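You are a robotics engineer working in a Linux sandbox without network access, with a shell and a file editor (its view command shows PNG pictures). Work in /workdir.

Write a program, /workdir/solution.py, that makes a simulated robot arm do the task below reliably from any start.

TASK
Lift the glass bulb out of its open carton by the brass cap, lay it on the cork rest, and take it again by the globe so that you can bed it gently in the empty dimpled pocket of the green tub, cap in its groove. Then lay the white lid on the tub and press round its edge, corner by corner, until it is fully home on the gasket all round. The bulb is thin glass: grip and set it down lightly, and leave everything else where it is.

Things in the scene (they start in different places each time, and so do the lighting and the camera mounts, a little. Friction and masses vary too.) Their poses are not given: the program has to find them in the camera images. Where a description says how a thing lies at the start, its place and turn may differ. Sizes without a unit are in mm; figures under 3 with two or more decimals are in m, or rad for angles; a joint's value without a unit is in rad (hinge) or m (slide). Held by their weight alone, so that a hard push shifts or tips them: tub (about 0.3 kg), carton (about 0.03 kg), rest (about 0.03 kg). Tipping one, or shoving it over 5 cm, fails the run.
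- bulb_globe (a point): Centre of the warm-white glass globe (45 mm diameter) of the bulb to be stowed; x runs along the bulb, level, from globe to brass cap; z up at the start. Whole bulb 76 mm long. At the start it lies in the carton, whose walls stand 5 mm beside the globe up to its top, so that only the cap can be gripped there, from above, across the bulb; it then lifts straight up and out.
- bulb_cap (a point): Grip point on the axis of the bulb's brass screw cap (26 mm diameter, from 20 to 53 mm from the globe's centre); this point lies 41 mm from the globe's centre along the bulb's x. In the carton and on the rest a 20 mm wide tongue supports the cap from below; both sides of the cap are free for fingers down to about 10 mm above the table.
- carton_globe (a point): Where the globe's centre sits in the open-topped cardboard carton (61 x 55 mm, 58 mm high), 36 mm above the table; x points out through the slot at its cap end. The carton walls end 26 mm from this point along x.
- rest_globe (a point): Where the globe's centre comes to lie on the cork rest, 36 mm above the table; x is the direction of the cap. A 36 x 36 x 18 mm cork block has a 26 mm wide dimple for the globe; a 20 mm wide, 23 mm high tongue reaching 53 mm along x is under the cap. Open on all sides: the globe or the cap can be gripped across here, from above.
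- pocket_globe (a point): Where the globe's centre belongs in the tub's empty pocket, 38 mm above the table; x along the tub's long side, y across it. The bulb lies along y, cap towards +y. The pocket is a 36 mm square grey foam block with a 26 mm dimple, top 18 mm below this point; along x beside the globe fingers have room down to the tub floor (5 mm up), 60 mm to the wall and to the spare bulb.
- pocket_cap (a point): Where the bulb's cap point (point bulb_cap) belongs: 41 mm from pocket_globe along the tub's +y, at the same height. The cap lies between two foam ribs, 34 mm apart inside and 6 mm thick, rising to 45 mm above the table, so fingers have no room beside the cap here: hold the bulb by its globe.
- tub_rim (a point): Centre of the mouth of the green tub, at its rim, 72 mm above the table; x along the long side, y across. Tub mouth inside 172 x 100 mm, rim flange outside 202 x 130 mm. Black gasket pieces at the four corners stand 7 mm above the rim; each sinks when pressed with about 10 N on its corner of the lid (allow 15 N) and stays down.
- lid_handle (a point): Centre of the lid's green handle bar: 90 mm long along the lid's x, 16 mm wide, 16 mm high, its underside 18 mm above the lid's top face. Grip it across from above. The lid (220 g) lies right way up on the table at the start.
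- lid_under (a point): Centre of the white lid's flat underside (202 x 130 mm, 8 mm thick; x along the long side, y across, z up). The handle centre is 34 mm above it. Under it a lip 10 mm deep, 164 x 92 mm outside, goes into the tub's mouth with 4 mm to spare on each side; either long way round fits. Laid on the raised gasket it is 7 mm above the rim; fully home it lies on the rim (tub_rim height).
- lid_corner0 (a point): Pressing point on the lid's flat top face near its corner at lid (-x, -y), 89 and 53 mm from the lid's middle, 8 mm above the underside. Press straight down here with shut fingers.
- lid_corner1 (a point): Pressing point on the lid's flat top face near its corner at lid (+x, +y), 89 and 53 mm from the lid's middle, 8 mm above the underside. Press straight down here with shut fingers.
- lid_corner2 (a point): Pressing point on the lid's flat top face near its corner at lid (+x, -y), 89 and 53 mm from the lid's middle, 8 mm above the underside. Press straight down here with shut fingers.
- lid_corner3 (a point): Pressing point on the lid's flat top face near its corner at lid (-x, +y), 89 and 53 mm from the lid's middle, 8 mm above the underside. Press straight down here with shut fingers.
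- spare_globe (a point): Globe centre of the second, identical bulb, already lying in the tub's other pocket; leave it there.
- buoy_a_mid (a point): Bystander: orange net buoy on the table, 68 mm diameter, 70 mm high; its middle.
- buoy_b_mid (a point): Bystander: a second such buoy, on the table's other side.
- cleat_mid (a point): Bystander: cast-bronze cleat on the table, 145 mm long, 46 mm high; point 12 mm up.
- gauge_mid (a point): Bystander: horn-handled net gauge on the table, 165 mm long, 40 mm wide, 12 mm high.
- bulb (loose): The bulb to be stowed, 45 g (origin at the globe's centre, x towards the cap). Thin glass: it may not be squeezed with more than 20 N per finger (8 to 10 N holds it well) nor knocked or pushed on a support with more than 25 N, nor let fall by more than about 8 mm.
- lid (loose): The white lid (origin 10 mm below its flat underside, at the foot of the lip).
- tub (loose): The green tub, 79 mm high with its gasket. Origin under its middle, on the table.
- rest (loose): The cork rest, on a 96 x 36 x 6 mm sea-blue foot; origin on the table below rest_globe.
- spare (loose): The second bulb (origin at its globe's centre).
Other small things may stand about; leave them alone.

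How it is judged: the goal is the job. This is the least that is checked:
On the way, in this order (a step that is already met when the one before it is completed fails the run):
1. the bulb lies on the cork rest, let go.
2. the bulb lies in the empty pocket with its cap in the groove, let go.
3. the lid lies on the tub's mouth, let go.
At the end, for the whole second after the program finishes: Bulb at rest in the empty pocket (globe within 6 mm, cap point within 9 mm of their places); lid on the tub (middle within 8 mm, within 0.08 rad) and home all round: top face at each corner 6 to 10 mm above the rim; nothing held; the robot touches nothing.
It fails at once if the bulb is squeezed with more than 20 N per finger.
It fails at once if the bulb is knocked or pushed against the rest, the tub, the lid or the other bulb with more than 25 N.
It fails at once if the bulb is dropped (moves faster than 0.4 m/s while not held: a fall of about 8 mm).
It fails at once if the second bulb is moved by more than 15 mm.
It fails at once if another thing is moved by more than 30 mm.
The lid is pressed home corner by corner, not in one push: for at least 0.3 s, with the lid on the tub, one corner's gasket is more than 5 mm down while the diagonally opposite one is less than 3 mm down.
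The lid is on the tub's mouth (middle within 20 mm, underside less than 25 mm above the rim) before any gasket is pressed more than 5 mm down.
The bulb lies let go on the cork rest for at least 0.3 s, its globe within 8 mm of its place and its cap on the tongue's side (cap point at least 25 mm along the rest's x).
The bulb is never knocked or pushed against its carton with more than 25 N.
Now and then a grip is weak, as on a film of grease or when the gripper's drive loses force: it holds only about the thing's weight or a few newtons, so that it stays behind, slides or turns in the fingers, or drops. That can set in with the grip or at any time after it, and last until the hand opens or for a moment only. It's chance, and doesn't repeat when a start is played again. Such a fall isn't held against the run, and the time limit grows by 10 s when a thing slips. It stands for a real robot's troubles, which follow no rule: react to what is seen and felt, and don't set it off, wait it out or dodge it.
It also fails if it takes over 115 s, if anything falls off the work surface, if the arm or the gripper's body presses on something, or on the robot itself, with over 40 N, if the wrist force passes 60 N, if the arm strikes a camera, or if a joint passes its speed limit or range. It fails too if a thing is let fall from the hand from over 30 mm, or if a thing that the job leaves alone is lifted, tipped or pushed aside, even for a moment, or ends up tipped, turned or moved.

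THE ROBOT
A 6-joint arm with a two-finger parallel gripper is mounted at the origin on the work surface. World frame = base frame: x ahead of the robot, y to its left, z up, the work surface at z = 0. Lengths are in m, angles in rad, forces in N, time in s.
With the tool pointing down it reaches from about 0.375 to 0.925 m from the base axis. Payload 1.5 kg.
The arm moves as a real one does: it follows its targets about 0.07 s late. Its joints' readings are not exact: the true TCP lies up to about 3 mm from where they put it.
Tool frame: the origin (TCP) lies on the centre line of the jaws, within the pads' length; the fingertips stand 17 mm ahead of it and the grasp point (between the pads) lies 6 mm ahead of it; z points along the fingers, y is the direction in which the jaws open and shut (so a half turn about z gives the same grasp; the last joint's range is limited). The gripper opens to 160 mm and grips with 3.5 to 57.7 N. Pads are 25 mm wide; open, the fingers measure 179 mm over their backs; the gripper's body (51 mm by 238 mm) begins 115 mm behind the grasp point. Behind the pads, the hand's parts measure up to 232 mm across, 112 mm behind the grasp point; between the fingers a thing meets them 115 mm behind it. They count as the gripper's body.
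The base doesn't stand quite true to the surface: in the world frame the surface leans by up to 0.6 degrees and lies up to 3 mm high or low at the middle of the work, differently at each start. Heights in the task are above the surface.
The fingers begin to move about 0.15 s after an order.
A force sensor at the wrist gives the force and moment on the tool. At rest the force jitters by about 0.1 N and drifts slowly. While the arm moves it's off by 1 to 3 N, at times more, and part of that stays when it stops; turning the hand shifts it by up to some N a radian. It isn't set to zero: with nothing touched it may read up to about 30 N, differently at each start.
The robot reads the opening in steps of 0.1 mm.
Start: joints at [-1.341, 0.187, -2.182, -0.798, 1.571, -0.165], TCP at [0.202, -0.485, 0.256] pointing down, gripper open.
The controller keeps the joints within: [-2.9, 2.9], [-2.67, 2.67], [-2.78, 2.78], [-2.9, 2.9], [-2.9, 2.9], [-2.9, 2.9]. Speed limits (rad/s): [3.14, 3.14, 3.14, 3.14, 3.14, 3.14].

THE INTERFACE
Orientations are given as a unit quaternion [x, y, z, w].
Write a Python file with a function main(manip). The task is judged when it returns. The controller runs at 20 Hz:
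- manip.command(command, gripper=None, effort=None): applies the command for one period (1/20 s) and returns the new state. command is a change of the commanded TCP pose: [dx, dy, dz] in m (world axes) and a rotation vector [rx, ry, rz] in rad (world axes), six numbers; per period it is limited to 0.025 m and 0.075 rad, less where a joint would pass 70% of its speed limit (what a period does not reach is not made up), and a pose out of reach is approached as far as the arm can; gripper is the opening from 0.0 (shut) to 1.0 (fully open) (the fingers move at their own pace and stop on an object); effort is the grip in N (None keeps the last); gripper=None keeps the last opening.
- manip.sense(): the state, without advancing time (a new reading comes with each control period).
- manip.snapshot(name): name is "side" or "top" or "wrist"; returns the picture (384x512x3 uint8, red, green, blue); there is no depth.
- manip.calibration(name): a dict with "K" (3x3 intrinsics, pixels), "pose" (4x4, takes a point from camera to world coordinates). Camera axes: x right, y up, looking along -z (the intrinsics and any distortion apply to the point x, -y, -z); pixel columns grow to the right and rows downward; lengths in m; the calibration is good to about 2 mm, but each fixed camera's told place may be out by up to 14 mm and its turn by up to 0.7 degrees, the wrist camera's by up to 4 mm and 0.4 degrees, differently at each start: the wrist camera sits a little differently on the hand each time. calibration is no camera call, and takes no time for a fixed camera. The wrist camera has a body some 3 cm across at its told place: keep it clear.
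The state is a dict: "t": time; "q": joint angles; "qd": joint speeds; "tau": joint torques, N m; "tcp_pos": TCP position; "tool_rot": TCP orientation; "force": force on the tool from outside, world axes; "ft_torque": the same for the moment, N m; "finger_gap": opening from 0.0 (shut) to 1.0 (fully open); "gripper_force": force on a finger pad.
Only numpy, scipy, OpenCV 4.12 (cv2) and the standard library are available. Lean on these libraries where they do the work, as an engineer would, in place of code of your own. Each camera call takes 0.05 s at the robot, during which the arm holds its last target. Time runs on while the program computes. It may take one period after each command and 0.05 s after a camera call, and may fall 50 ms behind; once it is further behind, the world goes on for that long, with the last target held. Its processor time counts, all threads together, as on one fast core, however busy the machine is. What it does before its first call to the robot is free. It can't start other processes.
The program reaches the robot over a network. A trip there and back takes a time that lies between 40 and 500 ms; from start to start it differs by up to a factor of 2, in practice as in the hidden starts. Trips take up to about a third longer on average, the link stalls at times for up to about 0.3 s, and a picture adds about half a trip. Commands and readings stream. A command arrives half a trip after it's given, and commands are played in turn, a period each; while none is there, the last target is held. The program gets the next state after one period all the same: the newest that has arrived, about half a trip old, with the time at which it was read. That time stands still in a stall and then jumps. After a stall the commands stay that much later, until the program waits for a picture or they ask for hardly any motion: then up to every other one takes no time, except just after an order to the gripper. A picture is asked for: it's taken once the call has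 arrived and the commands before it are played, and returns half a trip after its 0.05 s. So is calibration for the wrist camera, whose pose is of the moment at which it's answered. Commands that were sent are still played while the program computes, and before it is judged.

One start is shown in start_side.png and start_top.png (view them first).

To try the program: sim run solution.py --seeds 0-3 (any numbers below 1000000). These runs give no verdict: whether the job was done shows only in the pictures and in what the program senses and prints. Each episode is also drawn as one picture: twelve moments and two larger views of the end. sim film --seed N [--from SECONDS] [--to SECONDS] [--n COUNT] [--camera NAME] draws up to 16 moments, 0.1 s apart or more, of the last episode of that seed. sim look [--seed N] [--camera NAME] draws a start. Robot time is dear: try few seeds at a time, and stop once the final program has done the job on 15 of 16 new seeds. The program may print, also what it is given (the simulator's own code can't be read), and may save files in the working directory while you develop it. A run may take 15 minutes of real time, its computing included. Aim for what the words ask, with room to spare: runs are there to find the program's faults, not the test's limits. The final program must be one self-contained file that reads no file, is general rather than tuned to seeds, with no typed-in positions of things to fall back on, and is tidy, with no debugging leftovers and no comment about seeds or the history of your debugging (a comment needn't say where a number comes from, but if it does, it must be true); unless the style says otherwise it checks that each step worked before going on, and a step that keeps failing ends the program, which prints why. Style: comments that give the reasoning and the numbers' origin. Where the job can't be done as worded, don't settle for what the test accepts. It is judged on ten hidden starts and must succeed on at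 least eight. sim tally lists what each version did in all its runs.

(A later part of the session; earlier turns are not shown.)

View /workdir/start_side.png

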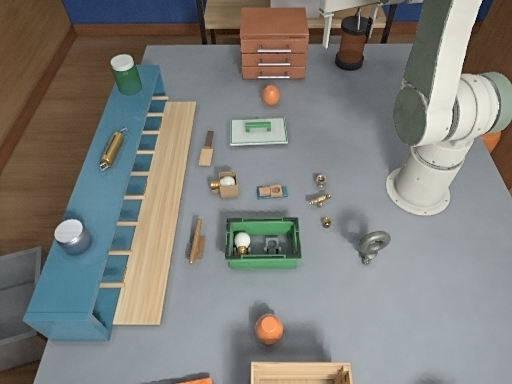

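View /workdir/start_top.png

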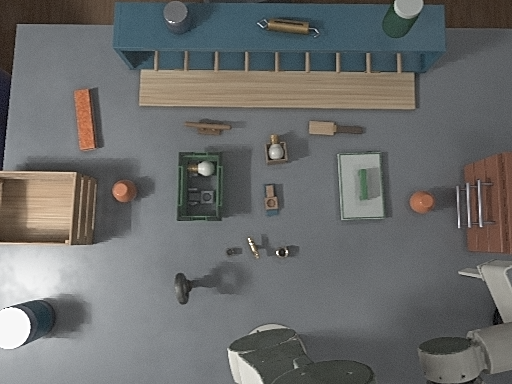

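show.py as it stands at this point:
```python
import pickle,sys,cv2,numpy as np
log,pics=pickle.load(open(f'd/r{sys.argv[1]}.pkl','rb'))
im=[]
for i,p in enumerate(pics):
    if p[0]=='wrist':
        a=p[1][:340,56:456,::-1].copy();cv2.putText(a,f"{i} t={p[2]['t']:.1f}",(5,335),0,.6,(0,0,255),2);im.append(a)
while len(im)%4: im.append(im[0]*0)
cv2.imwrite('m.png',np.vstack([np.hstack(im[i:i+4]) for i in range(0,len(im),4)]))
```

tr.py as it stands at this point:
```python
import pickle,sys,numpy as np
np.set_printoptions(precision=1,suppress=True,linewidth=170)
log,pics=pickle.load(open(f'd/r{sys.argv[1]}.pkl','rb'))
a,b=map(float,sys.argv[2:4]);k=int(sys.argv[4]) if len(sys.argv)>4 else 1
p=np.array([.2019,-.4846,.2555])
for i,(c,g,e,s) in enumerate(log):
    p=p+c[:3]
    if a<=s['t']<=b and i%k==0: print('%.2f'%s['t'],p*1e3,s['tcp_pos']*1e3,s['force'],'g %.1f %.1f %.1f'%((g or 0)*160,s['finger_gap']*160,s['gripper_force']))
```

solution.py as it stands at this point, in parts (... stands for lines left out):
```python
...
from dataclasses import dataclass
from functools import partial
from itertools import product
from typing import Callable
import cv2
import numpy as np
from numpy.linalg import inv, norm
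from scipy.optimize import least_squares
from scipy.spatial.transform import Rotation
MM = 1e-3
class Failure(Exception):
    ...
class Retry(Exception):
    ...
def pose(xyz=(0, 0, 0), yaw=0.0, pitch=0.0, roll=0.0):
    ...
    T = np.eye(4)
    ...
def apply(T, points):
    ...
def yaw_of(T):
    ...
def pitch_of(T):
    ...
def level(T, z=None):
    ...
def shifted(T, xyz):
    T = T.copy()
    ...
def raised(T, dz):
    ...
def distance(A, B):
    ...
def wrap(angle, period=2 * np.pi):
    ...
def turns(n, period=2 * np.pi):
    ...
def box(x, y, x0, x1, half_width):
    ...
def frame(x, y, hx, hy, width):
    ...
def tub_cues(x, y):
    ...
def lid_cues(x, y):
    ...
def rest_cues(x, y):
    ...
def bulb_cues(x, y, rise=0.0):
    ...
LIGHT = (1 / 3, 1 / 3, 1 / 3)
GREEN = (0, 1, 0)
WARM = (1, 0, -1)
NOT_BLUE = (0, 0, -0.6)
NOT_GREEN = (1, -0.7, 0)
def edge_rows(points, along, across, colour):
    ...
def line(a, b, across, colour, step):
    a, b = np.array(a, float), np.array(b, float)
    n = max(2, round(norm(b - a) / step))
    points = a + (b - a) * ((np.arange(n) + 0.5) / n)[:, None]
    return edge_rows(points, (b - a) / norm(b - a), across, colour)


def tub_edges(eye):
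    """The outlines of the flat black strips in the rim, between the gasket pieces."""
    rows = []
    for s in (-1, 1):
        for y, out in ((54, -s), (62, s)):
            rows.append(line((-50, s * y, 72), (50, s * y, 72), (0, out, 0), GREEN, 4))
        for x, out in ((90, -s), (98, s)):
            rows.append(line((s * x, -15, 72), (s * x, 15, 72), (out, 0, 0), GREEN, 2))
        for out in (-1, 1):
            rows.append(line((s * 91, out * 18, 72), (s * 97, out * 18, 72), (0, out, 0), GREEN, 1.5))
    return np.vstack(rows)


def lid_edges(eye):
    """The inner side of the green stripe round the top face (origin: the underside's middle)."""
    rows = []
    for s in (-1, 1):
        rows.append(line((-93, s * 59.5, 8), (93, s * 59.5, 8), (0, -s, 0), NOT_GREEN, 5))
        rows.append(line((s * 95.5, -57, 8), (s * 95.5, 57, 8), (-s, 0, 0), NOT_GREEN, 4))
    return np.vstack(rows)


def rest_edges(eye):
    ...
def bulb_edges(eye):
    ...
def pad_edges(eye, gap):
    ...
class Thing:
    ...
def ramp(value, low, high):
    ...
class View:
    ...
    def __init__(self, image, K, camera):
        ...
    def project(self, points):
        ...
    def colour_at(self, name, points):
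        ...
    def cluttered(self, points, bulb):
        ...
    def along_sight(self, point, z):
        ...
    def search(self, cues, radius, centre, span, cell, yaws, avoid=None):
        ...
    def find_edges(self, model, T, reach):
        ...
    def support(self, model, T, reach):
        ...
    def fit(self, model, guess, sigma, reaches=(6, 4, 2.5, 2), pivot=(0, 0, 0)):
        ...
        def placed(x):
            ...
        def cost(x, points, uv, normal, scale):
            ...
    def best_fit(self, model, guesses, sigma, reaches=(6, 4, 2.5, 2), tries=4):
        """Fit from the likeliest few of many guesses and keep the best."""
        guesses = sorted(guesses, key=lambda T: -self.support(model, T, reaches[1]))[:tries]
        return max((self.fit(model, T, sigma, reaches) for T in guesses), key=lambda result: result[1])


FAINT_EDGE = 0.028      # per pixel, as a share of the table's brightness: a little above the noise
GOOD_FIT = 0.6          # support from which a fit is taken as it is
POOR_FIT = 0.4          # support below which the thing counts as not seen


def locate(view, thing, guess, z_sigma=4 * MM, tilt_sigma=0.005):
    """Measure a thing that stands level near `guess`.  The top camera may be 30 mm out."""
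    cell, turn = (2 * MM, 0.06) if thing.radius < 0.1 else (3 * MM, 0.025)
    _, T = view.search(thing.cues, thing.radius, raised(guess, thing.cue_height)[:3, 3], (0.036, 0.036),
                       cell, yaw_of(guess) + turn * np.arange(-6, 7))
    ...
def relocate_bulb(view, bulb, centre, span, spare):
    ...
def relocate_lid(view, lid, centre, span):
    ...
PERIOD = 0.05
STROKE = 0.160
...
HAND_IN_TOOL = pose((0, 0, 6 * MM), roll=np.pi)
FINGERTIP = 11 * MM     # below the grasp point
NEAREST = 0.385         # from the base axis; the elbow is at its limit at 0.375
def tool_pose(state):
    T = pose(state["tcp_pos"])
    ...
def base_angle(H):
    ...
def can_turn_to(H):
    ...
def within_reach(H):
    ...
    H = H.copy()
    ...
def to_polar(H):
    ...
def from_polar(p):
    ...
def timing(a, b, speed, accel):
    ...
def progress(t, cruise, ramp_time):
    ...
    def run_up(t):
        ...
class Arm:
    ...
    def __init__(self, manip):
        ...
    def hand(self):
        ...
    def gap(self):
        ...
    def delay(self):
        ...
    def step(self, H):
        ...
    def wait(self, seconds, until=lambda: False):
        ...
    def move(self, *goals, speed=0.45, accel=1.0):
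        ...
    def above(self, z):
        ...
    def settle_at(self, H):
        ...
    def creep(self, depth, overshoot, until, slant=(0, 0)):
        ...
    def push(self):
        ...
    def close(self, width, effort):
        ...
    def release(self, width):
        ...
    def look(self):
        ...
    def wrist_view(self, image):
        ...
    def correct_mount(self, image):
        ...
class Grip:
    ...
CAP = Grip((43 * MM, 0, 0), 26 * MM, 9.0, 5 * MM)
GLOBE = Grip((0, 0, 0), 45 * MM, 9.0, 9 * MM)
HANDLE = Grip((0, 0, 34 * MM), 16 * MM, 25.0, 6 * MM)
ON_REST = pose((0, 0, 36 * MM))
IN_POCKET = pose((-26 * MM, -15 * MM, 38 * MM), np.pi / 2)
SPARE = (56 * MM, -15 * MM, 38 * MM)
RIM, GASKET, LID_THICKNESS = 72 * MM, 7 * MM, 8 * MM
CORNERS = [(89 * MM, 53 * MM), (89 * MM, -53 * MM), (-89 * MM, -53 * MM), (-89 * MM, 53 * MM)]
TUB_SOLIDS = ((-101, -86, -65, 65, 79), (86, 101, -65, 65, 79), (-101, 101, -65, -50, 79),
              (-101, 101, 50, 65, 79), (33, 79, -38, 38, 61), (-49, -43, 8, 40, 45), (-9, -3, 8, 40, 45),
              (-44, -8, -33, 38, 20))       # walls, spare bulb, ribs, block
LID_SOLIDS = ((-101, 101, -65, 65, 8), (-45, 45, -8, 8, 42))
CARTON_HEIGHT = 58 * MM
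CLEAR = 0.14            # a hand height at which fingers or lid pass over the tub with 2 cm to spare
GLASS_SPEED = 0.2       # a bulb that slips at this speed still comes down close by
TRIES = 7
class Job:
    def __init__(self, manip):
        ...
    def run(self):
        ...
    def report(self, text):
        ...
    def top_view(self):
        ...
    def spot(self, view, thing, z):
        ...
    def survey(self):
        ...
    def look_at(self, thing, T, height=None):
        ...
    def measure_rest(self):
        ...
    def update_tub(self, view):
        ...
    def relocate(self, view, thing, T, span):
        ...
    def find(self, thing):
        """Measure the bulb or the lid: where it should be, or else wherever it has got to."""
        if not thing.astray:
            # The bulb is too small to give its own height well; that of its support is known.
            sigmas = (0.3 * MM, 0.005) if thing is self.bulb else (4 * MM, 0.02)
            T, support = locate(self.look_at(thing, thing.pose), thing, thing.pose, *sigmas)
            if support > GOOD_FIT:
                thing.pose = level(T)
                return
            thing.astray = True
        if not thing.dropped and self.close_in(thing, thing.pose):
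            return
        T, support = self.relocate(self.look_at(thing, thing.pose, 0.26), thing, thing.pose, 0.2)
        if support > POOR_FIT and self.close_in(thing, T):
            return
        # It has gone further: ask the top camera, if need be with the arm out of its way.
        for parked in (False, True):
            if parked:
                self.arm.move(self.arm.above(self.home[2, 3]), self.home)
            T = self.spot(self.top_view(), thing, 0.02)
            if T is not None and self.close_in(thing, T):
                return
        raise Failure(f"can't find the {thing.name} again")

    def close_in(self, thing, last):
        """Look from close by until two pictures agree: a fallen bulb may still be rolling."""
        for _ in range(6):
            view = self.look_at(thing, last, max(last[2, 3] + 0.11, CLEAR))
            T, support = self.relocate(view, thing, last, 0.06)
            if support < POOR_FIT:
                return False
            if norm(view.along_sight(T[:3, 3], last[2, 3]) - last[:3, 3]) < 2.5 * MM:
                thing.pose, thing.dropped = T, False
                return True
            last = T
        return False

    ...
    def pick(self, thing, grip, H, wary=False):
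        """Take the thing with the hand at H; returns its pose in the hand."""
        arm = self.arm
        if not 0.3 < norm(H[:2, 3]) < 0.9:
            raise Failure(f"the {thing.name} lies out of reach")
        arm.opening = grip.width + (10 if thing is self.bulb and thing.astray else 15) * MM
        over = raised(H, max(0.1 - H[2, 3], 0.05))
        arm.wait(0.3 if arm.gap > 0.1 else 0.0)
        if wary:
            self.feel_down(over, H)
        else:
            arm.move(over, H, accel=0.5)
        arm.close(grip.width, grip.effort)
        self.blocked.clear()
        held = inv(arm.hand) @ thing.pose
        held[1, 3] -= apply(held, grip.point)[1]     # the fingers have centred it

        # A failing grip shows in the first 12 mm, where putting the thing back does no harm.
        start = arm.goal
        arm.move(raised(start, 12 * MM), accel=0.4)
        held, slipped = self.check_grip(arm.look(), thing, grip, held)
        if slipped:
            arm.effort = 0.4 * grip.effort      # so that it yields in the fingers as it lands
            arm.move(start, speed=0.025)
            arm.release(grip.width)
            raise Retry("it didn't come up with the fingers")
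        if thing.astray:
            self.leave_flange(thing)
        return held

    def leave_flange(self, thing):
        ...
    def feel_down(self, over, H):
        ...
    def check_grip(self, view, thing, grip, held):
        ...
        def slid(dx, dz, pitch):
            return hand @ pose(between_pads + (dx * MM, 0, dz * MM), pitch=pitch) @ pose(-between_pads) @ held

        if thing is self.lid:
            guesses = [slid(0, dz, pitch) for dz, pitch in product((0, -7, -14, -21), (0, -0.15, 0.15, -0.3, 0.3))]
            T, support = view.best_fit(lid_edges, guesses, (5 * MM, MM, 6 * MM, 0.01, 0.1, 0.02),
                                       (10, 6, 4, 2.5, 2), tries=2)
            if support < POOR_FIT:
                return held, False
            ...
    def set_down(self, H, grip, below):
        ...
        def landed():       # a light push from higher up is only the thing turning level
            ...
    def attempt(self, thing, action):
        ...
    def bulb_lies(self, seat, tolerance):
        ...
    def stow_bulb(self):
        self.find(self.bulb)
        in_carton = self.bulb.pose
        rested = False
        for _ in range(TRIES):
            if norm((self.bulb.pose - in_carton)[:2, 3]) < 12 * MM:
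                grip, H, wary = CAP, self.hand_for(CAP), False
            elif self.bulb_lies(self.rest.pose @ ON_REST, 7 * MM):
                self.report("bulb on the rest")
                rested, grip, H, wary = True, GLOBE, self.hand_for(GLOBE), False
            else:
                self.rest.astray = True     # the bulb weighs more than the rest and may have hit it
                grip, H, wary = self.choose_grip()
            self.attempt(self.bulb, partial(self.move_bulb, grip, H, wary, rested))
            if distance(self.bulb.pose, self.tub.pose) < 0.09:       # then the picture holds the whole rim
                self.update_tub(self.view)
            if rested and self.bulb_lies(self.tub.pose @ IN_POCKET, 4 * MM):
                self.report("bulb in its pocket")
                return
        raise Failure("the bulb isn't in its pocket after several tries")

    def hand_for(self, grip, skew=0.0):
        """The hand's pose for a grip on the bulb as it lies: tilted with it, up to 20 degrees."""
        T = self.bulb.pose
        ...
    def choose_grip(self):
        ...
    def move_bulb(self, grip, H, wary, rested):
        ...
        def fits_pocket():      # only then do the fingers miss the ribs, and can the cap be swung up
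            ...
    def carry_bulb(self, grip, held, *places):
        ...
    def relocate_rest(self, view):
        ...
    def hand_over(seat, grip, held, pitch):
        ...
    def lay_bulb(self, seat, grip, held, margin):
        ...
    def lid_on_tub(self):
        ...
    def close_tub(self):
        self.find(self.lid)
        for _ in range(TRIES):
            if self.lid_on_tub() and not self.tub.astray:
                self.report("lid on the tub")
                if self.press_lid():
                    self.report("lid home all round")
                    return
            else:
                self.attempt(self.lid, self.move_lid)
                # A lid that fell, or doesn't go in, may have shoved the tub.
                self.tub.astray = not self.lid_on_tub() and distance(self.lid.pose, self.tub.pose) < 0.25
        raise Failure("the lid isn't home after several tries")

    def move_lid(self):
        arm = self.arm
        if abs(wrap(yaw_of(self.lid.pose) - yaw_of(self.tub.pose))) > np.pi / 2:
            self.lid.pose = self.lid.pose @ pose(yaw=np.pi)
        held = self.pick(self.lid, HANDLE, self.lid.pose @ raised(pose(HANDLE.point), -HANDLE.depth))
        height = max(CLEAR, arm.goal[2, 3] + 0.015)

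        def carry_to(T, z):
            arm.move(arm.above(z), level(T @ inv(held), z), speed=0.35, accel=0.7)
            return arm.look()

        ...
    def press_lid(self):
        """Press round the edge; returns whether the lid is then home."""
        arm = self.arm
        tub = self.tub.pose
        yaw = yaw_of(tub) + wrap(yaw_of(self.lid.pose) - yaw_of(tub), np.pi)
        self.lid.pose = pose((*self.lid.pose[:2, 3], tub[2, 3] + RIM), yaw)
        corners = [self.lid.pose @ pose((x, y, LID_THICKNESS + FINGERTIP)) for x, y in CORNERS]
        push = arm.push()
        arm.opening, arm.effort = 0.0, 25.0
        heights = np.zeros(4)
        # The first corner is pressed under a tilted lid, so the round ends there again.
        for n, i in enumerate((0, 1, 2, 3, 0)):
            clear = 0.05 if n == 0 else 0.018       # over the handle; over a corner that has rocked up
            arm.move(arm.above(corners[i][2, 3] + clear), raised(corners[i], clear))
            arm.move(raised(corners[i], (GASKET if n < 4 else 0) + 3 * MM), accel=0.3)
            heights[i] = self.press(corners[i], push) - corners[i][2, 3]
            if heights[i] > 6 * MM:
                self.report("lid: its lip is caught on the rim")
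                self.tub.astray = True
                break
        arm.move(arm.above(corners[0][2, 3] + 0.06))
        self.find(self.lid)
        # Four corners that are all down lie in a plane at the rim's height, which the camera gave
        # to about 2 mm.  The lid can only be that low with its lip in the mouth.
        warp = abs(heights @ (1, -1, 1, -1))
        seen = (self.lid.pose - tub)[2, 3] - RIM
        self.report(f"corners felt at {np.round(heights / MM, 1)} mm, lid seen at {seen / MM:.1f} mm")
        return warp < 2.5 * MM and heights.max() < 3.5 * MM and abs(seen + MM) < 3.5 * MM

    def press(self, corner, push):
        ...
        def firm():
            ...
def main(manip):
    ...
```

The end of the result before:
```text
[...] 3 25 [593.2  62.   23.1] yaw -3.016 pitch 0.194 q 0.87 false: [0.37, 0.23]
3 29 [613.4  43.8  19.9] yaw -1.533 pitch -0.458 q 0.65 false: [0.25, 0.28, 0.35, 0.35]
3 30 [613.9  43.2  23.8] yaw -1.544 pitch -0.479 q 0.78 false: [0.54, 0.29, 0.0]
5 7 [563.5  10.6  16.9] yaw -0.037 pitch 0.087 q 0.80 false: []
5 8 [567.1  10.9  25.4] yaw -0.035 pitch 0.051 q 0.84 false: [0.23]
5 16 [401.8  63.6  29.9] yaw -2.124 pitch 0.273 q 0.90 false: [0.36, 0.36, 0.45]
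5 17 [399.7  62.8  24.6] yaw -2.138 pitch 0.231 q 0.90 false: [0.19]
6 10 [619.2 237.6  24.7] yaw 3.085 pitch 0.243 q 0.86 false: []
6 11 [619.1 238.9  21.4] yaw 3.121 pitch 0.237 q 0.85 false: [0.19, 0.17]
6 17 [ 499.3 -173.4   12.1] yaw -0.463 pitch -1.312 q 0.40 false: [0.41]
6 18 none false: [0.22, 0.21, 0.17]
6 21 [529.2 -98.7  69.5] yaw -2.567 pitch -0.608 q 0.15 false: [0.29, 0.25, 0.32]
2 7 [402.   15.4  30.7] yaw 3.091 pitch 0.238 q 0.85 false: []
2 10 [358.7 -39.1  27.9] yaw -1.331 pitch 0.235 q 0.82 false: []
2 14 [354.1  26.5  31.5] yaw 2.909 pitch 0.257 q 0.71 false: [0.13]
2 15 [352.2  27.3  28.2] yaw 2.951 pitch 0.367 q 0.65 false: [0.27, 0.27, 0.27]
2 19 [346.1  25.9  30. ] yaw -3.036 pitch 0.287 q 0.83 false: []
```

```bash
cd /workdir; python3 - <<'E'
s=open('solution.py').read()
def rep(a,b,n=1):
    global s
    assert s.count(a)==n,(a,s.count(a)); s=s.replace(a,b)
rep("if not thing.dropped and self.close_in(thing, thing.pose):","if not thing.dropped and self.close_in(thing, thing.pose, GOOD_FIT):")
rep("if support > POOR_FIT and self.close_in(thing, T):","if support > 0.5 and self.close_in(thing, T, GOOD_FIT):")
rep("if T is not None and self.close_in(thing, T):","if T is not None and self.close_in(thing, T, POOR_FIT):")
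rep("def close_in(self, thing, last):","def close_in(self, thing, last, needed):")
rep('''            if support < POOR_FIT:
                return False
''','''            if support < needed:
                return False
''')
rep("GOOD_FIT = 0.6          # support from which a fit is taken as it is","GOOD_FIT = 0.58         # support from which a fit is trusted: true ones had over 0.64, false under 0.55")
open('solution.py','w').write(s)
E
echo '{"7":[[2,3.5,0.3,0.6]],"8":[[3,2.8,0.4,2.0]]}' > plan.json; cat solution.py wrap.py > dev.py; sim run dev.py --seeds 9;  sim run dev.py --seeds 10; python3 show.py 8; cp m.png m2.png; python3 show.py 7
```

View /workdir/m.png

View /workdir/m2.png

```text
seed 9: ran (95.24 s, 2.56 s of it while the program computed)
  peaks (forces smoothed over 0.04 s; joint_speed as a share of its limit): {'wrist_N': 29.65, 'joint_speed': 0.43}
  printed:
    record 7 [[2, 3.5, 0.3, 0.6]]
       found 5 bulb [615.8 -13.5  36.5] -0.1 0.0 t 5.8
       found 8 bulb [474.   34.3  36.8] -0.12 0.0 t 18.2
     18.2 s  bulb on the rest
     25.5 s  bulb: it slipped out of the fingers
       found 12 bulb [532.  259.7  27.1] 3.13 -0.51 t 31.0
     43.3 s  bulb: turned -9 degrees in the fingers, easing it level
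       found 15 bulb [495.8 245.7  37.1] 1.69 -0.0 t 51.6
     51.6 s  bulb in its pocket
       found 16 lid [ 527.1 -252.3    8.8] 0.2 -0.0 t 54.3
       found 19 lid [522.3 264.2  76.6] 0.13 -0.0 t 67.5
     67.5 s  lid on the tub
       found 20 lid [526.4 265.3  69.4] 0.13 -0.0 t 93.7
     93.7 s  corners felt at [-1.8 -0.8  0.9 -0.6] mm, lid seen at -1.7 mm
     93.7 s  lid home all round
seed 9 drawn, picture: /workdir/pics/film_12_9.png
1 run
seed 10: ran (80.65 s, 2.63 s of it while the program computed)
  peaks (forces smoothed over 0.04 s; joint_speed as a share of its limit): {'wrist_N': 29.74, 'joint_speed': 0.59}
  printed:
    record 8 [[3, 2.8, 0.4, 2.0]]
       found 5 bulb [606.1  31.1  38.7] -0.05 0.0 t 5.3
       found 8 bulb [475.9  35.   38.8] -0.15 0.0 t 16.4
     16.4 s  bulb on the rest
       found 11 bulb [ 490.6 -321.2   38.8] 1.43 -0.0 t 29.3
     29.3 s  bulb in its pocket
       found 12 lid [491.8 307.7  11.3] 2.44 -0.0 t 32.5
     38.8 s  lid: it slipped out of the fingers
       found 15 lid [ 585.8 -129.7    8.7] -0.03 0.02 t 42.0
       found 19 lid [ 521.  -312.    78.4] -0.14 0.0 t 55.0
     55.0 s  lid on the tub
       found 20 lid [ 523.1 -311.6   71. ] -0.17 0.0 t 79.1
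     79.1 s  corners felt at [-2.7 -2.4 -0.6 -1.5] mm, lid seen at -3.0 mm
     79.1 s  lid home all round
seed 10 drawn, picture: /workdir/pics/film_13_10.png
1 run
```

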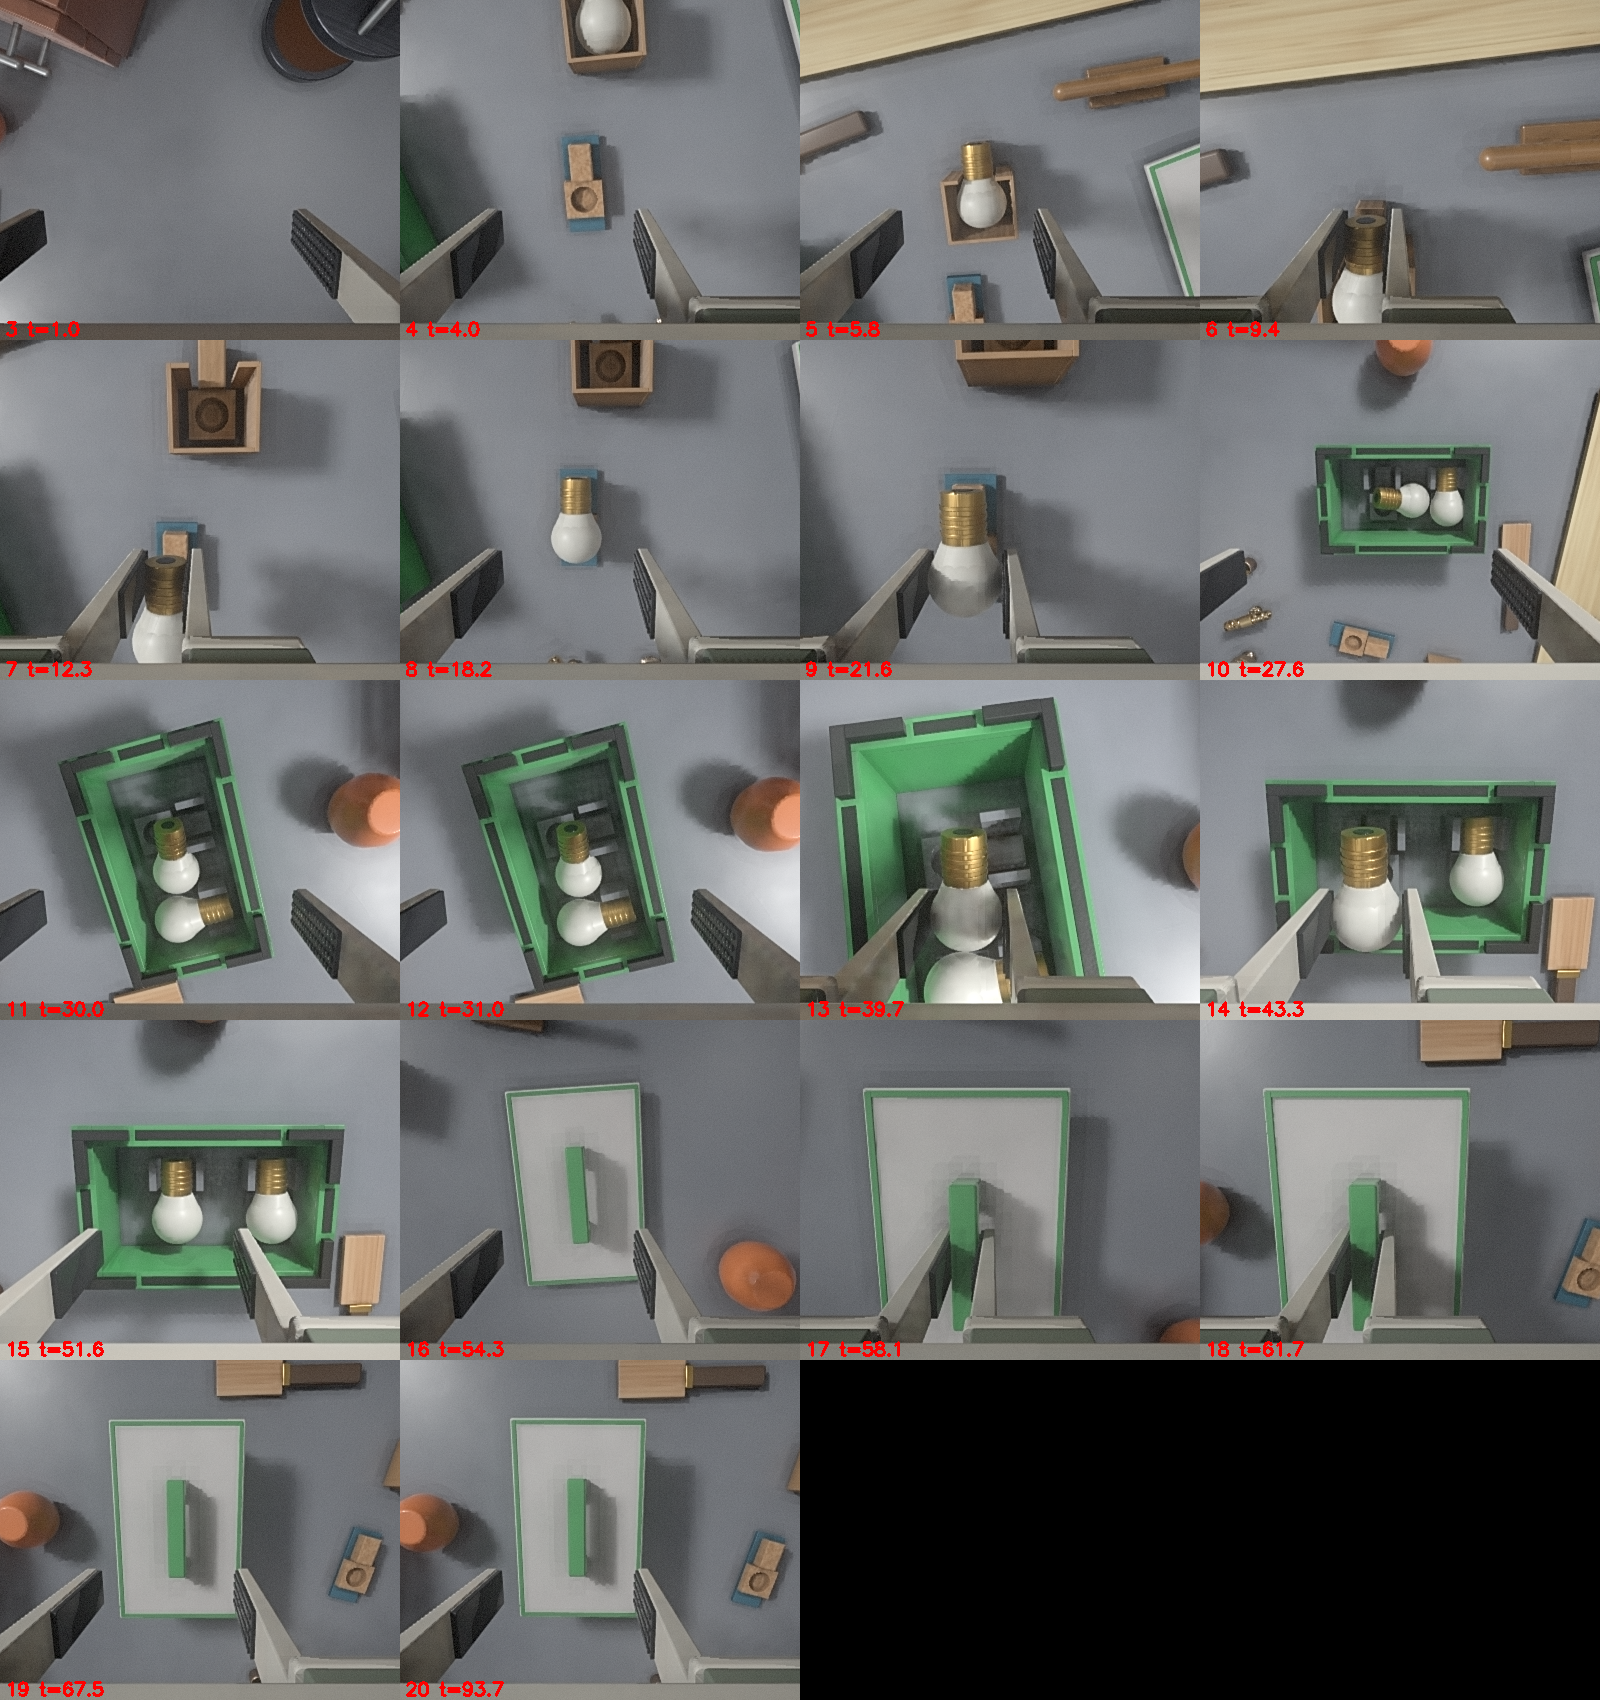

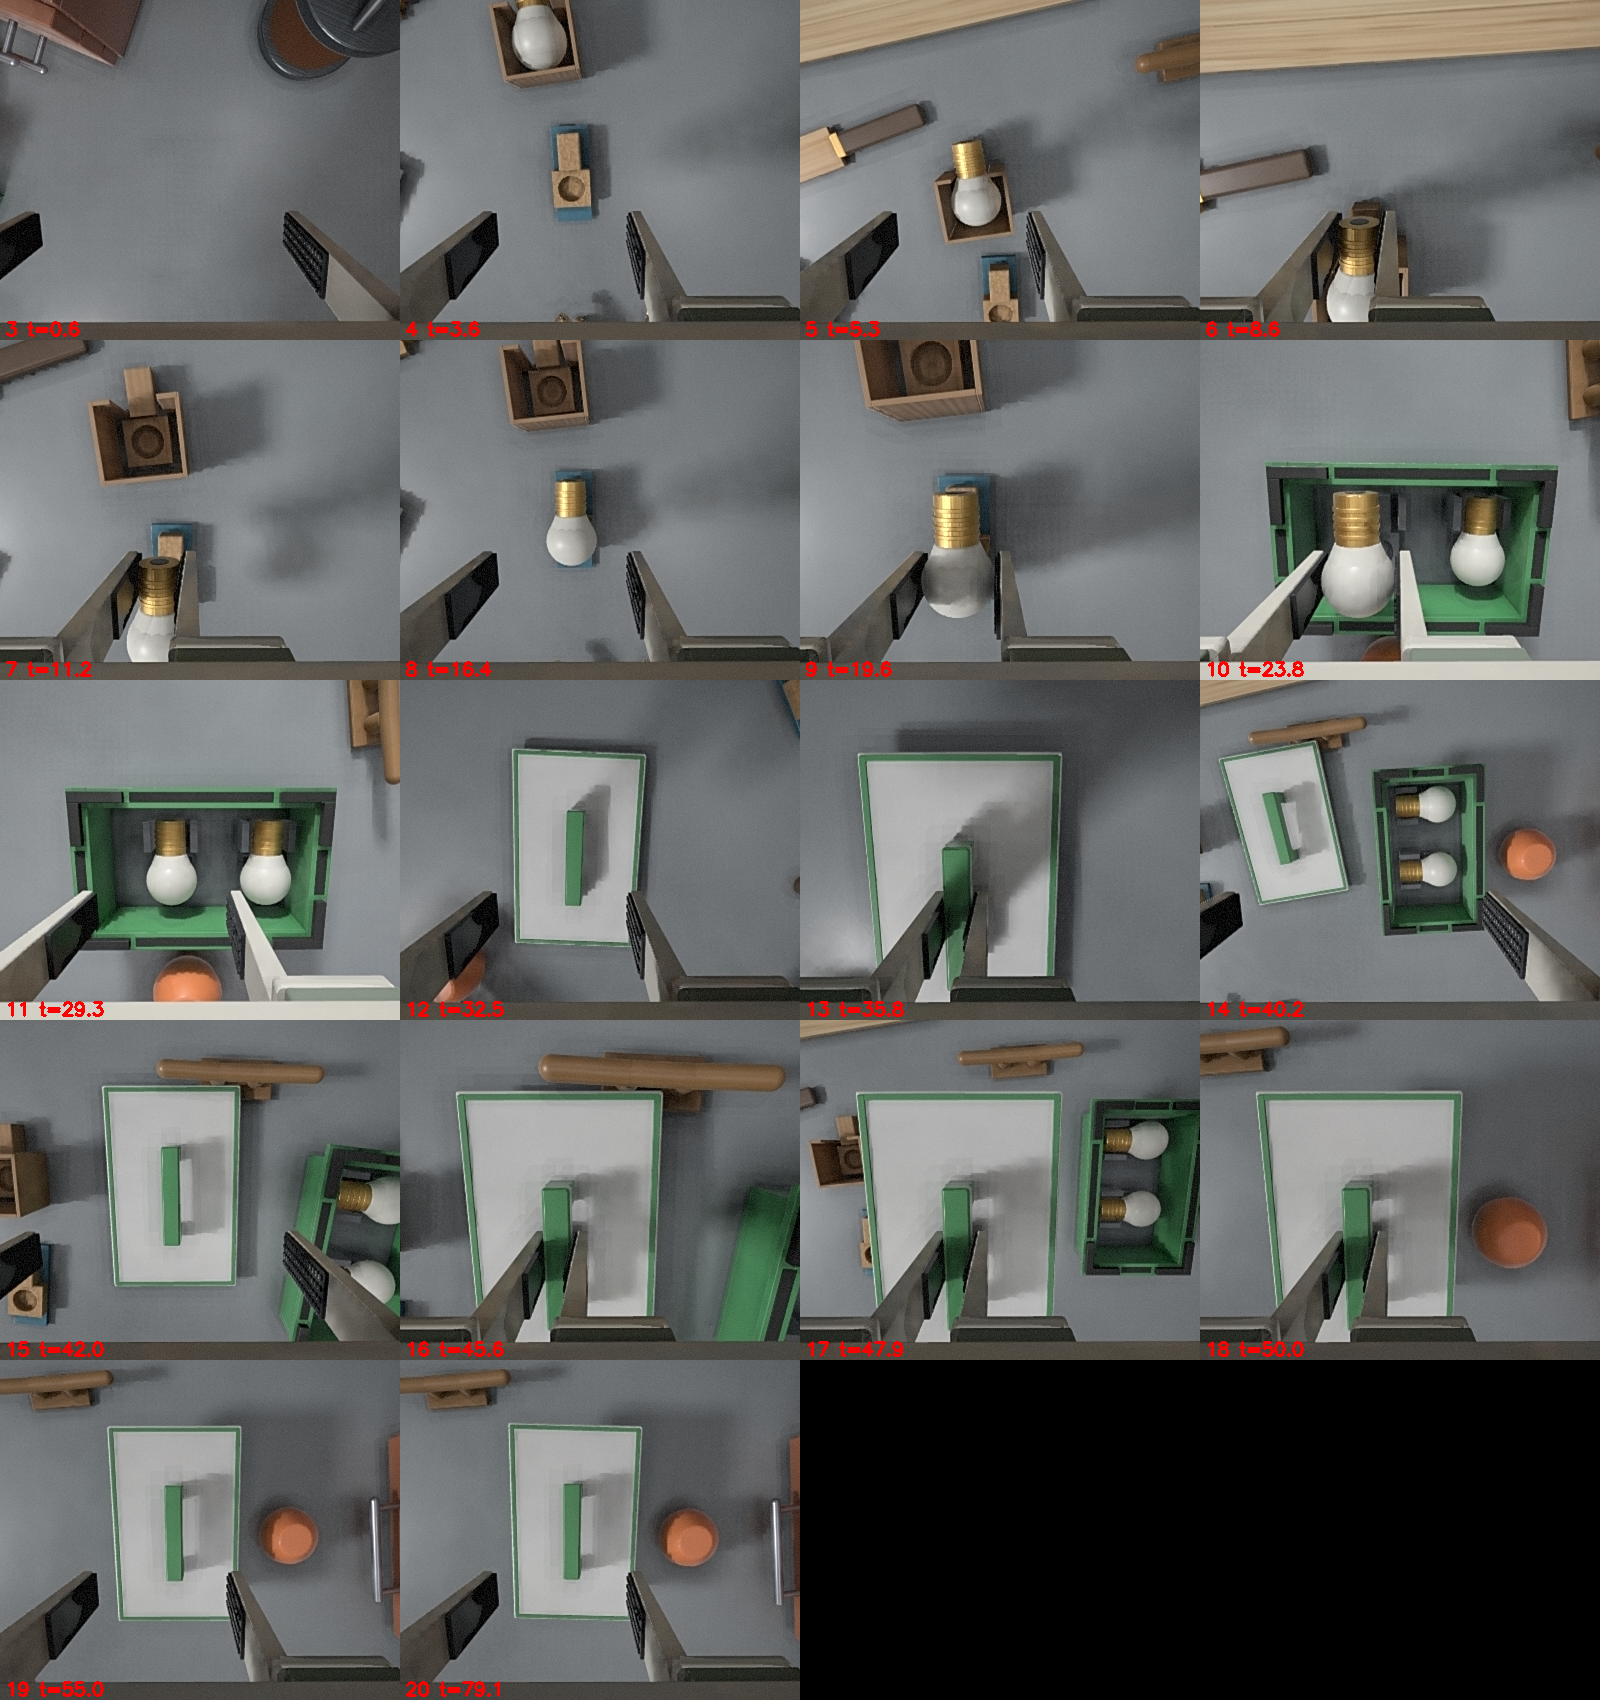

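```bash
cd /workdir; python3 - <<'E'
s=open('solution.py').read()
def rep(a,b,n=1):
    global s
    assert s.count(a)==n,(a,s.count(a)); s=s.replace(a,b)
def between(a,b,new):
    global s
    i=s.index(a);j=s.index(b,i);s=s[:i]+new+s[j:]
between("        for _ in range(TRIES):\n            if norm((self.bulb.pose - in_carton)","        raise Failure(\"the bulb isn't in",'''        for _ in range(TRIES):
            if distance(self.bulb.pose, self.tub.pose) < 0.09:      # then the picture holds the whole rim
                self.update_tub(self.view)
            if rested and self.bulb_lies(self.tub.pose @ IN_POCKET, 4 * MM):
                self.report("bulb in its pocket")
                return
            if norm((self.bulb.pose - in_carton)[:2, 3]) < 12 * MM:
                grip, H, wary = CAP, self.hand_for(CAP), False
            elif self.bulb_lies(self.rest.pose @ ON_REST, 7 * MM):
                self.report("bulb on the rest")
                rested, grip, H, wary = True, GLOBE, self.hand_for(GLOBE), False
            elif self.bulb.astray:
                self.rest.astray = True     # the bulb weighs more than the rest and may have hit it
                grip, H, wary = self.choose_grip()
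            else:                           # it was measured as if it lay level in a seat
                self.bulb.astray = True
                self.find(self.bulb)
                continue
            self.attempt(self.bulb, partial(self.move_bulb, grip, H, wary, rested))
''')
rep("TRIES = 7","TRIES = 9")
rep("over = raised(H, max(0.1 - H[2, 3], 0.05))","over = H @ pose((0, 0, max(0.1 - H[2, 3], 0.05)))")
rep("arm.move(arm.above(z), level(T @ inv(held), z)","arm.move(level(arm.above(z)), level(T @ inv(held), z)")
rep('''    rows = []
    for s in (-1, 1):
        for y, out in ((54, -s), (62, s)):''','''    z, rows = 72.7, []      # this makes the rim's height agree with the height felt through the lid
    for s in (-1, 1):
        for y, out in ((54, -s), (62, s)):''')
i=s.index("def tub_edges");j=s.index("def lid_edges");s=s[:i]+s[i:j].replace(", 72)",", z)")+s[j:]
rep("abs(seen + MM) < 3.5 * MM","seen < 2.5 * MM")
open('solution.py','w').write(s)
E
python3 tr.py 7 72.2 83 3;  python3 tr.py 7 13.5 17.5 3; python3 tr.py 8 25 28.2 3
```

```text
72.31 [598.5 326.3  88.3] [603.8 329.5  96.1] [-10.7  -2.4   7.2] g 0.0 0.4 8.4
72.47 [598.1 326.1  87.4] [603.8 329.5  95.9] [-12.8  -3.3  11.1] g 0.0 0.4 10.2
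72.60 [598.1 326.1  87.4] [603.9 329.6  95.8] [-14.   -3.6  14.1] g 0.0 0.4 11.7
72.76 [599.  326.5  89. ] [604.1 329.7  95.8] [-15.1  -4.   17.2] g 0.0 0.4 13.2
72.92 [601.8 328.1  94.3] [604.2 329.7  95.7] [-15.3  -4.2  18.1] g 0.0 0.4 13.5
73.07 [603.1 328.8  96.7] [604.1 329.7  95.7] [-15.2  -4.2  17.6] g 0.0 0.4 13.4
73.22 [603.2 328.8  99.4] [603.8 329.5  96.1] [-8.4 -1.5  0.3] g 0.0 0.4 5.1
73.37 [603.2 328.7 112.6] [603.6 329.3  96.6] [-6.7 -1.3 -8.4] g 0.0 0.4 0.7
73.51 [604.7 321.6 114. ] [603.  329.   96.6] [-6.  -1.  -8.1] g 0.0 0.4 0.9
73.62 [609.6 295.1 114. ] [600.5 327.6 100. ] [ -8.5  -2.5 -11.1] g 0.0 0.4 0.4
73.81 [614.7 257.9 114. ] [605.3 328.2 117.8] [-8.2 -0.7 -8.3] g 0.0 0.4 0.0
73.94 [617.  231.2 114. ] [605.6 312.3 113.3] [ -8.2  -0.8 -10.7] g 0.0 0.4 0.0
74.07 [617.4 223.8 114. ] [610.7 284.6 113.1] [-8.7 -2.1 -8.3] g 0.0 0.4 0.0
74.27 [617.4 223.8 113.4] [616.7 236.4 113.4] [-8.2 -3.5 -9.6] g 0.0 0.4 0.0
74.41 [617.4 223.8 108.3] [617.8 222.9 113.8] [-7.8 -2.8 -9.7] g 0.0 0.4 0.0
74.56 [617.4 223.8 106. ] [617.9 223.5 114.2] [-8.1 -2.2 -9.7] g 0.0 0.4 0.0
74.70 [617.3 223.7 105.3] [618.2 224.2 111.6] [-7.8 -1.8 -9.3] g 0.0 0.4 0.0
74.86 [617.1 223.6 104.2] [616.6 223.8 105. ] [ -8.   -1.9 -10.8] g 0.0 0.4 0.0
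75.02 [616.9 223.6 103.1] [617.6 224.  105.8] [-7.7 -2.  -9.5] g 0.0 0.4 0.0
75.17 [616.7 223.5 102. ] [617.3 224.  104.8] [-8.  -2.1 -9.5] g 0.0 0.4 0.0
75.30 [616.5 223.4 100.9] [616.9 223.9 103.6] [-7.9 -1.8 -9.3] g 0.0 0.4 0.0
75.46 [616.3 223.3  99.9] [616.7 223.8 102.4] [-7.9 -1.8 -9.3] g 0.0 0.4 0.0
75.59 [616.1 223.3  98.8] [616.6 223.8 101.7] [-9.3 -2.3 -7.3] g 0.0 0.4 1.0
75.72 [615.8 223.2  97.7] [617.1 224.1 101.6] [-11.   -1.8  -2.4] g 0.0 0.4 3.5
75.92 [615.6 223.1  96.6] [617.6 224.3 101.1] [-11.9  -2.4   0.2] g 0.0 0.4 4.9
76.03 [615.4 223.   95.5] [617.6 224.3 100.5] [-11.4  -2.2   0.6] g 0.0 0.4 5.0
76.22 [615.2 223.   94.4] [617.7 224.3  99.4] [-10.6  -2.2   0.4] g 0.0 0.4 5.1
76.35 [614.9 222.8  93.5] [617.7 224.3  98.7] [-10.8  -2.1   0.7] g 0.0 0.4 5.1
76.50 [614.5 222.7  92.6] [617.7 224.3  97.8] [-10.   -2.1   0.8] g 0.0 0.4 5.1
76.66 [614.1 222.6  91.8] [617.7 224.3  96.9] [-9.5 -1.7  0.6] g 0.0 0.4 5.1
76.80 [613.7 222.4  90.9] [617.7 224.2  96.4] [-8.9 -1.7  0.7] g 0.0 0.4 5.2
76.97 [613.3 222.3  90.1] [617.7 224.2  95.9] [-8.  -1.5  0.9] g 0.0 0.4 5.2
77.12 [612.9 222.1  89.2] [617.7 224.2  95.5] [-8.9 -2.   3.7] g 0.0 0.4 6.6
77.24 [612.5 222.   88.4] [617.7 224.2  95.4] [-11.1  -2.5   7.5] g 0.0 0.4 8.3
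77.41 [612.2 221.9  87.8] [617.8 224.2  95.3] [-13.7  -3.1  12.3] g 0.0 0.4 10.7
77.56 [612.3 221.9  87.9] [618.  224.3  95.3] [-14.5  -3.   14.9] g 0.0 0.4 12.0
77.71 [614.2 222.6  90.9] [618.3 224.3  95.3] [-15.8  -3.6  18.1] g 0.0 0.4 13.7
77.87 [617.  223.6  95.5] [618.3 224.3  95.3] [-15.7  -3.7  18.2] g 0.0 0.4 13.6
78.01 [617.4 223.8  96.2] [618.1 224.3  95.3] [-14.8  -3.3  15.1] g 0.0 0.4 12.2
78.17 [617.4 223.8 103.3] [617.8 224.1  95.6] [-6.6 -1.4 -7.2] g 0.0 0.4 1.3
78.31 [616.9 223.7 113.9] [617.3 223.8  95.7] [-6.8 -1.6 -8.6] g 0.0 0.4 0.5
78.47 [606.2 223.  114. ] [615.1 223.1  96.6] [ -7.5  -2.2 -11.8] g 0.0 0.4 0.0
78.58 [575.1 220.5 114. ] [616.3 223.6 109.3] [ -8.4  -2.2 -10. ] g 0.0 0.4 0.0
78.76 [528.1 215.  114. ] [613.9 222.9 116.5] [-6.1 -2.6 -9.7] g 0.0 0.4 0.0
78.90 [481.7 207.8 114. ] [589.9 220.7 113.4] [ -6.4  -2.  -10.1] g 0.0 0.4 0.0
79.03 [451.6 202.  114. ] [553.5 217.4 114.3] [-7.7 -1.8 -9.4] g 0.0 0.4 0.0
79.20 [441.5 199.9 114. ] [498.6 210.2 114.7] [-10.   -1.5 -10.5] g 0.0 0.4 0.0
79.36 [441.  199.8 113.9] [458.8 203.2 114.8] [-9.1 -1.3 -9.6] g 0.0 0.4 0.0
79.50 [441.  199.8 110.2] [443.2 199.9 114.8] [ -9.   -2.1 -10. ] g 0.0 0.4 0.0
79.62 [441.  199.8 106.2] [442.2 199.7 115.2] [-8.  -2.  -9.7] g 0.0 0.4 0.0
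79.82 [441.  199.8 105.7] [443.1 200.1 113.3] [-7.9 -1.9 -8.8] g 0.0 0.4 0.0
79.94 [440.8 199.7 104.6] [441.5 199.7 107.3] [ -8.2  -1.8 -10. ] g 0.0 0.4 0.0
80.11 [440.6 199.6 103.5] [441.1 199.7 105.5] [-7.8 -2.2 -9.2] g 0.0 0.4 0.0
80.26 [440.4 199.5 102.4] [441.2 199.8 105.3] [-8.  -1.7 -9.9] g 0.0 0.4 0.0
80.40 [440.2 199.4 101.3] [441.  199.7 104.3] [-9.  -2.3 -6.5] g 0.0 0.4 1.6
80.53 [440.  199.3 100.2] [440.8 199.7 103.3] [-9.1 -2.3 -6.2] g 0.0 0.4 1.7
80.71 [439.8 199.2  99.1] [441.  199.6 102.6] [-11.8  -3.2   0.3] g 0.0 0.4 5.0
80.87 [439.6 199.1  98. ] [441.  199.6 101.7] [-12.  -4.   2.] g 0.0 0.4 5.7
81.00 [439.4 199.1  96.9] [441.  199.5 100.9] [-11.8  -4.2   2. ] g 0.0 0.4 5.9
81.14 [439.2 199.   95.9] [441.  199.4  99.9] [-11.5  -4.2   2.6] g 0.0 0.4 5.9
81.31 [439.  198.9  94.8] [441.  199.3  98.8] [-11.3  -4.5   2.4] g 0.0 0.4 6.0
81.47 [438.7 198.8  94.2] [441.  199.2  97.8] [-11.   -4.6   2.8] g 0.0 0.4 6.2
81.61 [438.5 198.7  93.7] [441.  199.1  97.1] [-13.6  -5.8   8.1] g 0.0 0.4 9.0
81.75 [438.2 198.5  93.1] [441.4 199.4  97.1] [-13.6  -5.3  10.2] g 0.0 0.4 10.1
81.89 [438.2 198.5  93. ] [441.6 199.5  97. ] [-14.1  -5.3  12.7] g 0.0 0.4 11.2
82.03 [438.5 198.7  93.6] [441.8 199.6  97. ] [-15.1  -5.5  15.3] g 0.0 0.4 12.5
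82.21 [440.7 199.6  97.2] [442.  199.6  96.9] [-15.6  -5.7  17.5] g 0.0 0.4 13.7
82.35 [441.  199.8  97.9] [442.  199.6  96.9] [-15.5  -5.6  17.4] g 0.0 0.4 13.6
82.48 [441.  199.8 105. ] [442.  199.6  97.2] [-7.5 -3.   0.8] g 0.0 0.4 5.3
82.67 [441.  200.7 114. ] [440.9 199.7  97.7] [-7.5 -1.8 -8.9] g 0.0 0.4 0.3
82.81 [440.5 214.1 114. ] [439.3 199.2  98.3] [ -7.9  -2.3 -10.9] g 0.0 0.4 0.2
82.96 [437.7 246.2 114. ] [440.8 199.9 112.6] [-8.  -1.5 -8.3] g 0.0 0.4 0.0
13.53 [516.4  29.2  41.4] [514.4  29.4  51.8] [ -7.4  -2.1 -11. ] g 21.0 25.7 9.0
13.67 [516.4  29.2  41.4] [515.7  29.3  44.6] [ -7.   -2.5 -10. ] g 21.0 25.7 9.0
13.85 [516.4  29.2  41.4] [516.1  29.2  41.2] [ -7.2  -2.6 -10.3] g 21.0 25.7 9.0
14.00 [516.4  29.2  41.4] [516.4  29.2  41.4] [ -7.4  -2.5 -10.1] g 21.0 25.7 9.0
14.12 [516.5  29.2  41.1] [516.5  29.2  41.4] [ -7.2  -2.5 -10.1] g 21.0 25.7 9.0
14.28 [516.5  29.2  40.7] [516.5  29.2  41.4] [ -7.3  -2.5 -10.1] g 21.0 25.7 9.0
14.46 [516.5  29.2  40.3] [516.7  29.2  41.5] [ -7.2  -2.5 -10. ] g 21.0 25.7 9.0
14.57 [516.5  29.2  39.9] [516.8  29.2  41.5] [ -7.2  -2.5 -10. ] g 21.0 25.7 9.0
14.74 [516.5  29.2  39.5] [516.6  29.2  40.7] [ -7.1  -2.6 -10. ] g 21.0 25.7 9.0
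14.91 [516.5  29.2  39.1] [516.5  29.2  40. ] [-7.1 -2.5 -9.9] g 21.0 25.7 9.0
15.02 [516.5  29.2  38.7] [516.5  29.2  39.7] [-7.1 -2.2 -9.8] g 21.0 25.7 9.0
15.18 [516.5  29.2  38.2] [516.5  29.2  39.2] [-7.2 -2.4 -9.8] g 21.0 25.7 9.0
15.35 [516.5  29.2  37.8] [516.5  29.2  38.8] [-7.2 -2.4 -9.9] g 21.0 25.7 9.0
15.51 [516.5  29.2  37.4] [516.6  29.2  38.4] [-7.2 -2.4 -9.5] g 21.0 25.7 9.0
15.66 [516.5  29.2  37.7] [516.8  29.2  38.2] [-8.2 -2.2 -6.6] g 21.0 25.7 9.0
15.81 [516.5  29.2  37.7] [516.9  29.2  38.1] [-9.8 -2.3 -3. ] g 40.0 25.7 9.0
15.95 [516.5  29.2  37.7] [517.1  29.2  38. ] [-10.5  -2.   -1.1] g 40.0 25.7 9.0
16.10 [516.5  29.2  37.7] [517.   29.2  37.8] [-6.9 -1.9 -9.6] g 40.0 27.3 0.0
16.26 [516.5  29.2  39. ] [516.7  29.2  37.5] [-6.9 -2.4 -9.4] g 40.0 39.4 0.0
16.40 [516.5  29.2  55.5] [516.6  29.3  37.4] [-7.2 -2.3 -9.3] g 40.0 40.0 0.0
16.55 [516.5  29.2  88. ] [516.3  29.3  37.6] [ -7.1  -2.6 -10. ] g 40.0 40.0 0.0
16.71 [516.5  29.2 114.2] [516.6  29.3  47.8] [-6.5 -2.1 -8.7] g 40.0 40.0 0.0
16.86 [516.5  29.2 120.9] [515.3  29.6  73.3] [ -6.9  -2.  -10.4] g 40.0 40.0 0.0
16.99 [514.7  29.4 121.3] [516.8  29.5 105.2] [-7.8 -2.8 -9.2] g 85.0 40.0 0.0
17.09 [497.3  31.6 125.3] [517.8  29.2 120.3] [-7.  -3.  -8.3] g 85.0 40.0 0.0
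17.31 [477.1  33.8 130. ] [515.6  29.4 121.1] [ -7.   -2.5 -10.2] g 85.0 40.0 0.0
17.45 [473.4  34.2 130.9] [507.   30.2 121.6] [-6.  -2.7 -9.6] g 85.0 52.6 0.0
25.04 [ 490.3 -321.6   86.8] [ 491.2 -322.4  106.3] [ 6.8 19.8 13.3] g 40.0 44.4 9.0
25.19 [ 490.3 -321.6   69.4] [ 490.8 -321.9   93.8] [ 6.3 20.1 11.8] g 40.0 44.4 9.0
25.35 [ 490.3 -321.6   53.8] [ 490.3 -321.5   75.3] [ 6.8 20.2 11.6] g 40.0 44.4 9.0
25.49 [ 490.3 -321.6   43.8] [ 489.3 -320.7   58.2] [ 6.8 20.1 12.7] g 40.0 44.4 9.0
25.63 [ 490.3 -321.6   39.9] [ 489.5 -320.9   46.2] [ 7.2 20.2 11.8] g 40.0 44.4 9.0
25.79 [ 490.3 -321.6   39.6] [ 490.1 -321.4   40.3] [ 6.9 20.1 12. ] g 40.0 44.4 9.0
25.93 [ 490.3 -321.6   39.6] [ 490.6 -321.7   39.9] [ 6.9 20.  12.3] g 40.0 44.4 9.0
26.07 [ 490.3 -321.6   39.6] [ 490.6 -321.8   39.9] [ 6.9 20.5 12.1] g 40.0 44.4 9.0
26.23 [ 490.3 -321.5   39.4] [ 490.6 -321.8   39.9] [ 6.8 20.3 12. ] g 40.0 44.4 9.0
26.27 [ 490.3 -321.5   39.1] [ 490.6 -321.8   39.9] [ 6.8 20.3 12.1] g 40.0 44.4 9.0
26.54 [ 490.3 -321.5   38.7] [ 490.6 -321.8   39.8] [ 7.  20.2 12.1] g 40.0 44.4 9.0
26.69 [ 490.3 -321.5   38.2] [ 490.5 -321.7   39.2] [ 6.9 20.3 12. ] g 40.0 44.4 9.0
26.84 [ 490.3 -321.5   37.7] [ 490.4 -321.7   38.7] [ 6.6 20.3 11.9] g 40.0 44.4 9.0
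26.99 [ 490.3 -321.5   37.2] [ 490.3 -321.6   38.1] [ 6.7 20.3 12.3] g 40.0 44.4 9.0
27.13 [ 490.3 -321.5   36.6] [ 490.5 -321.5   37.7] [ 6.6 21.  13.8] g 40.0 44.4 9.0
27.28 [ 490.3 -321.5   37.1] [ 490.6 -321.5   37.5] [ 5.9 22.1 16.7] g 59.0 44.4 9.0
27.44 [ 490.3 -321.5   37.1] [ 490.8 -321.5   37.4] [ 5.5 22.6 18.5] g 59.0 44.4 9.0
27.59 [ 490.3 -321.5   37.1] [ 490.4 -321.6   36.9] [ 7.  19.8 12.8] g 59.0 48.8 0.0
27.74 [ 490.3 -321.5   38.5] [ 490.3 -321.6   36.9] [ 6.9 20.2 13. ] g 59.0 58.5 0.0
27.89 [ 490.3 -321.5   55. ] [ 490.2 -321.5   36.8] [ 7.  20.1 12.8] g 59.0 59.0 0.0
28.04 [ 490.3 -321.5   87.6] [ 489.3 -320.8   38.9] [ 6.7 20.1 11.1] g 59.0 59.0 0.0
28.19 [ 490.3 -321.5  113.9] [ 488.9 -320.4   59.3] [ 6.1 20.1 12.2] g 59.0 59.0 0.0
```

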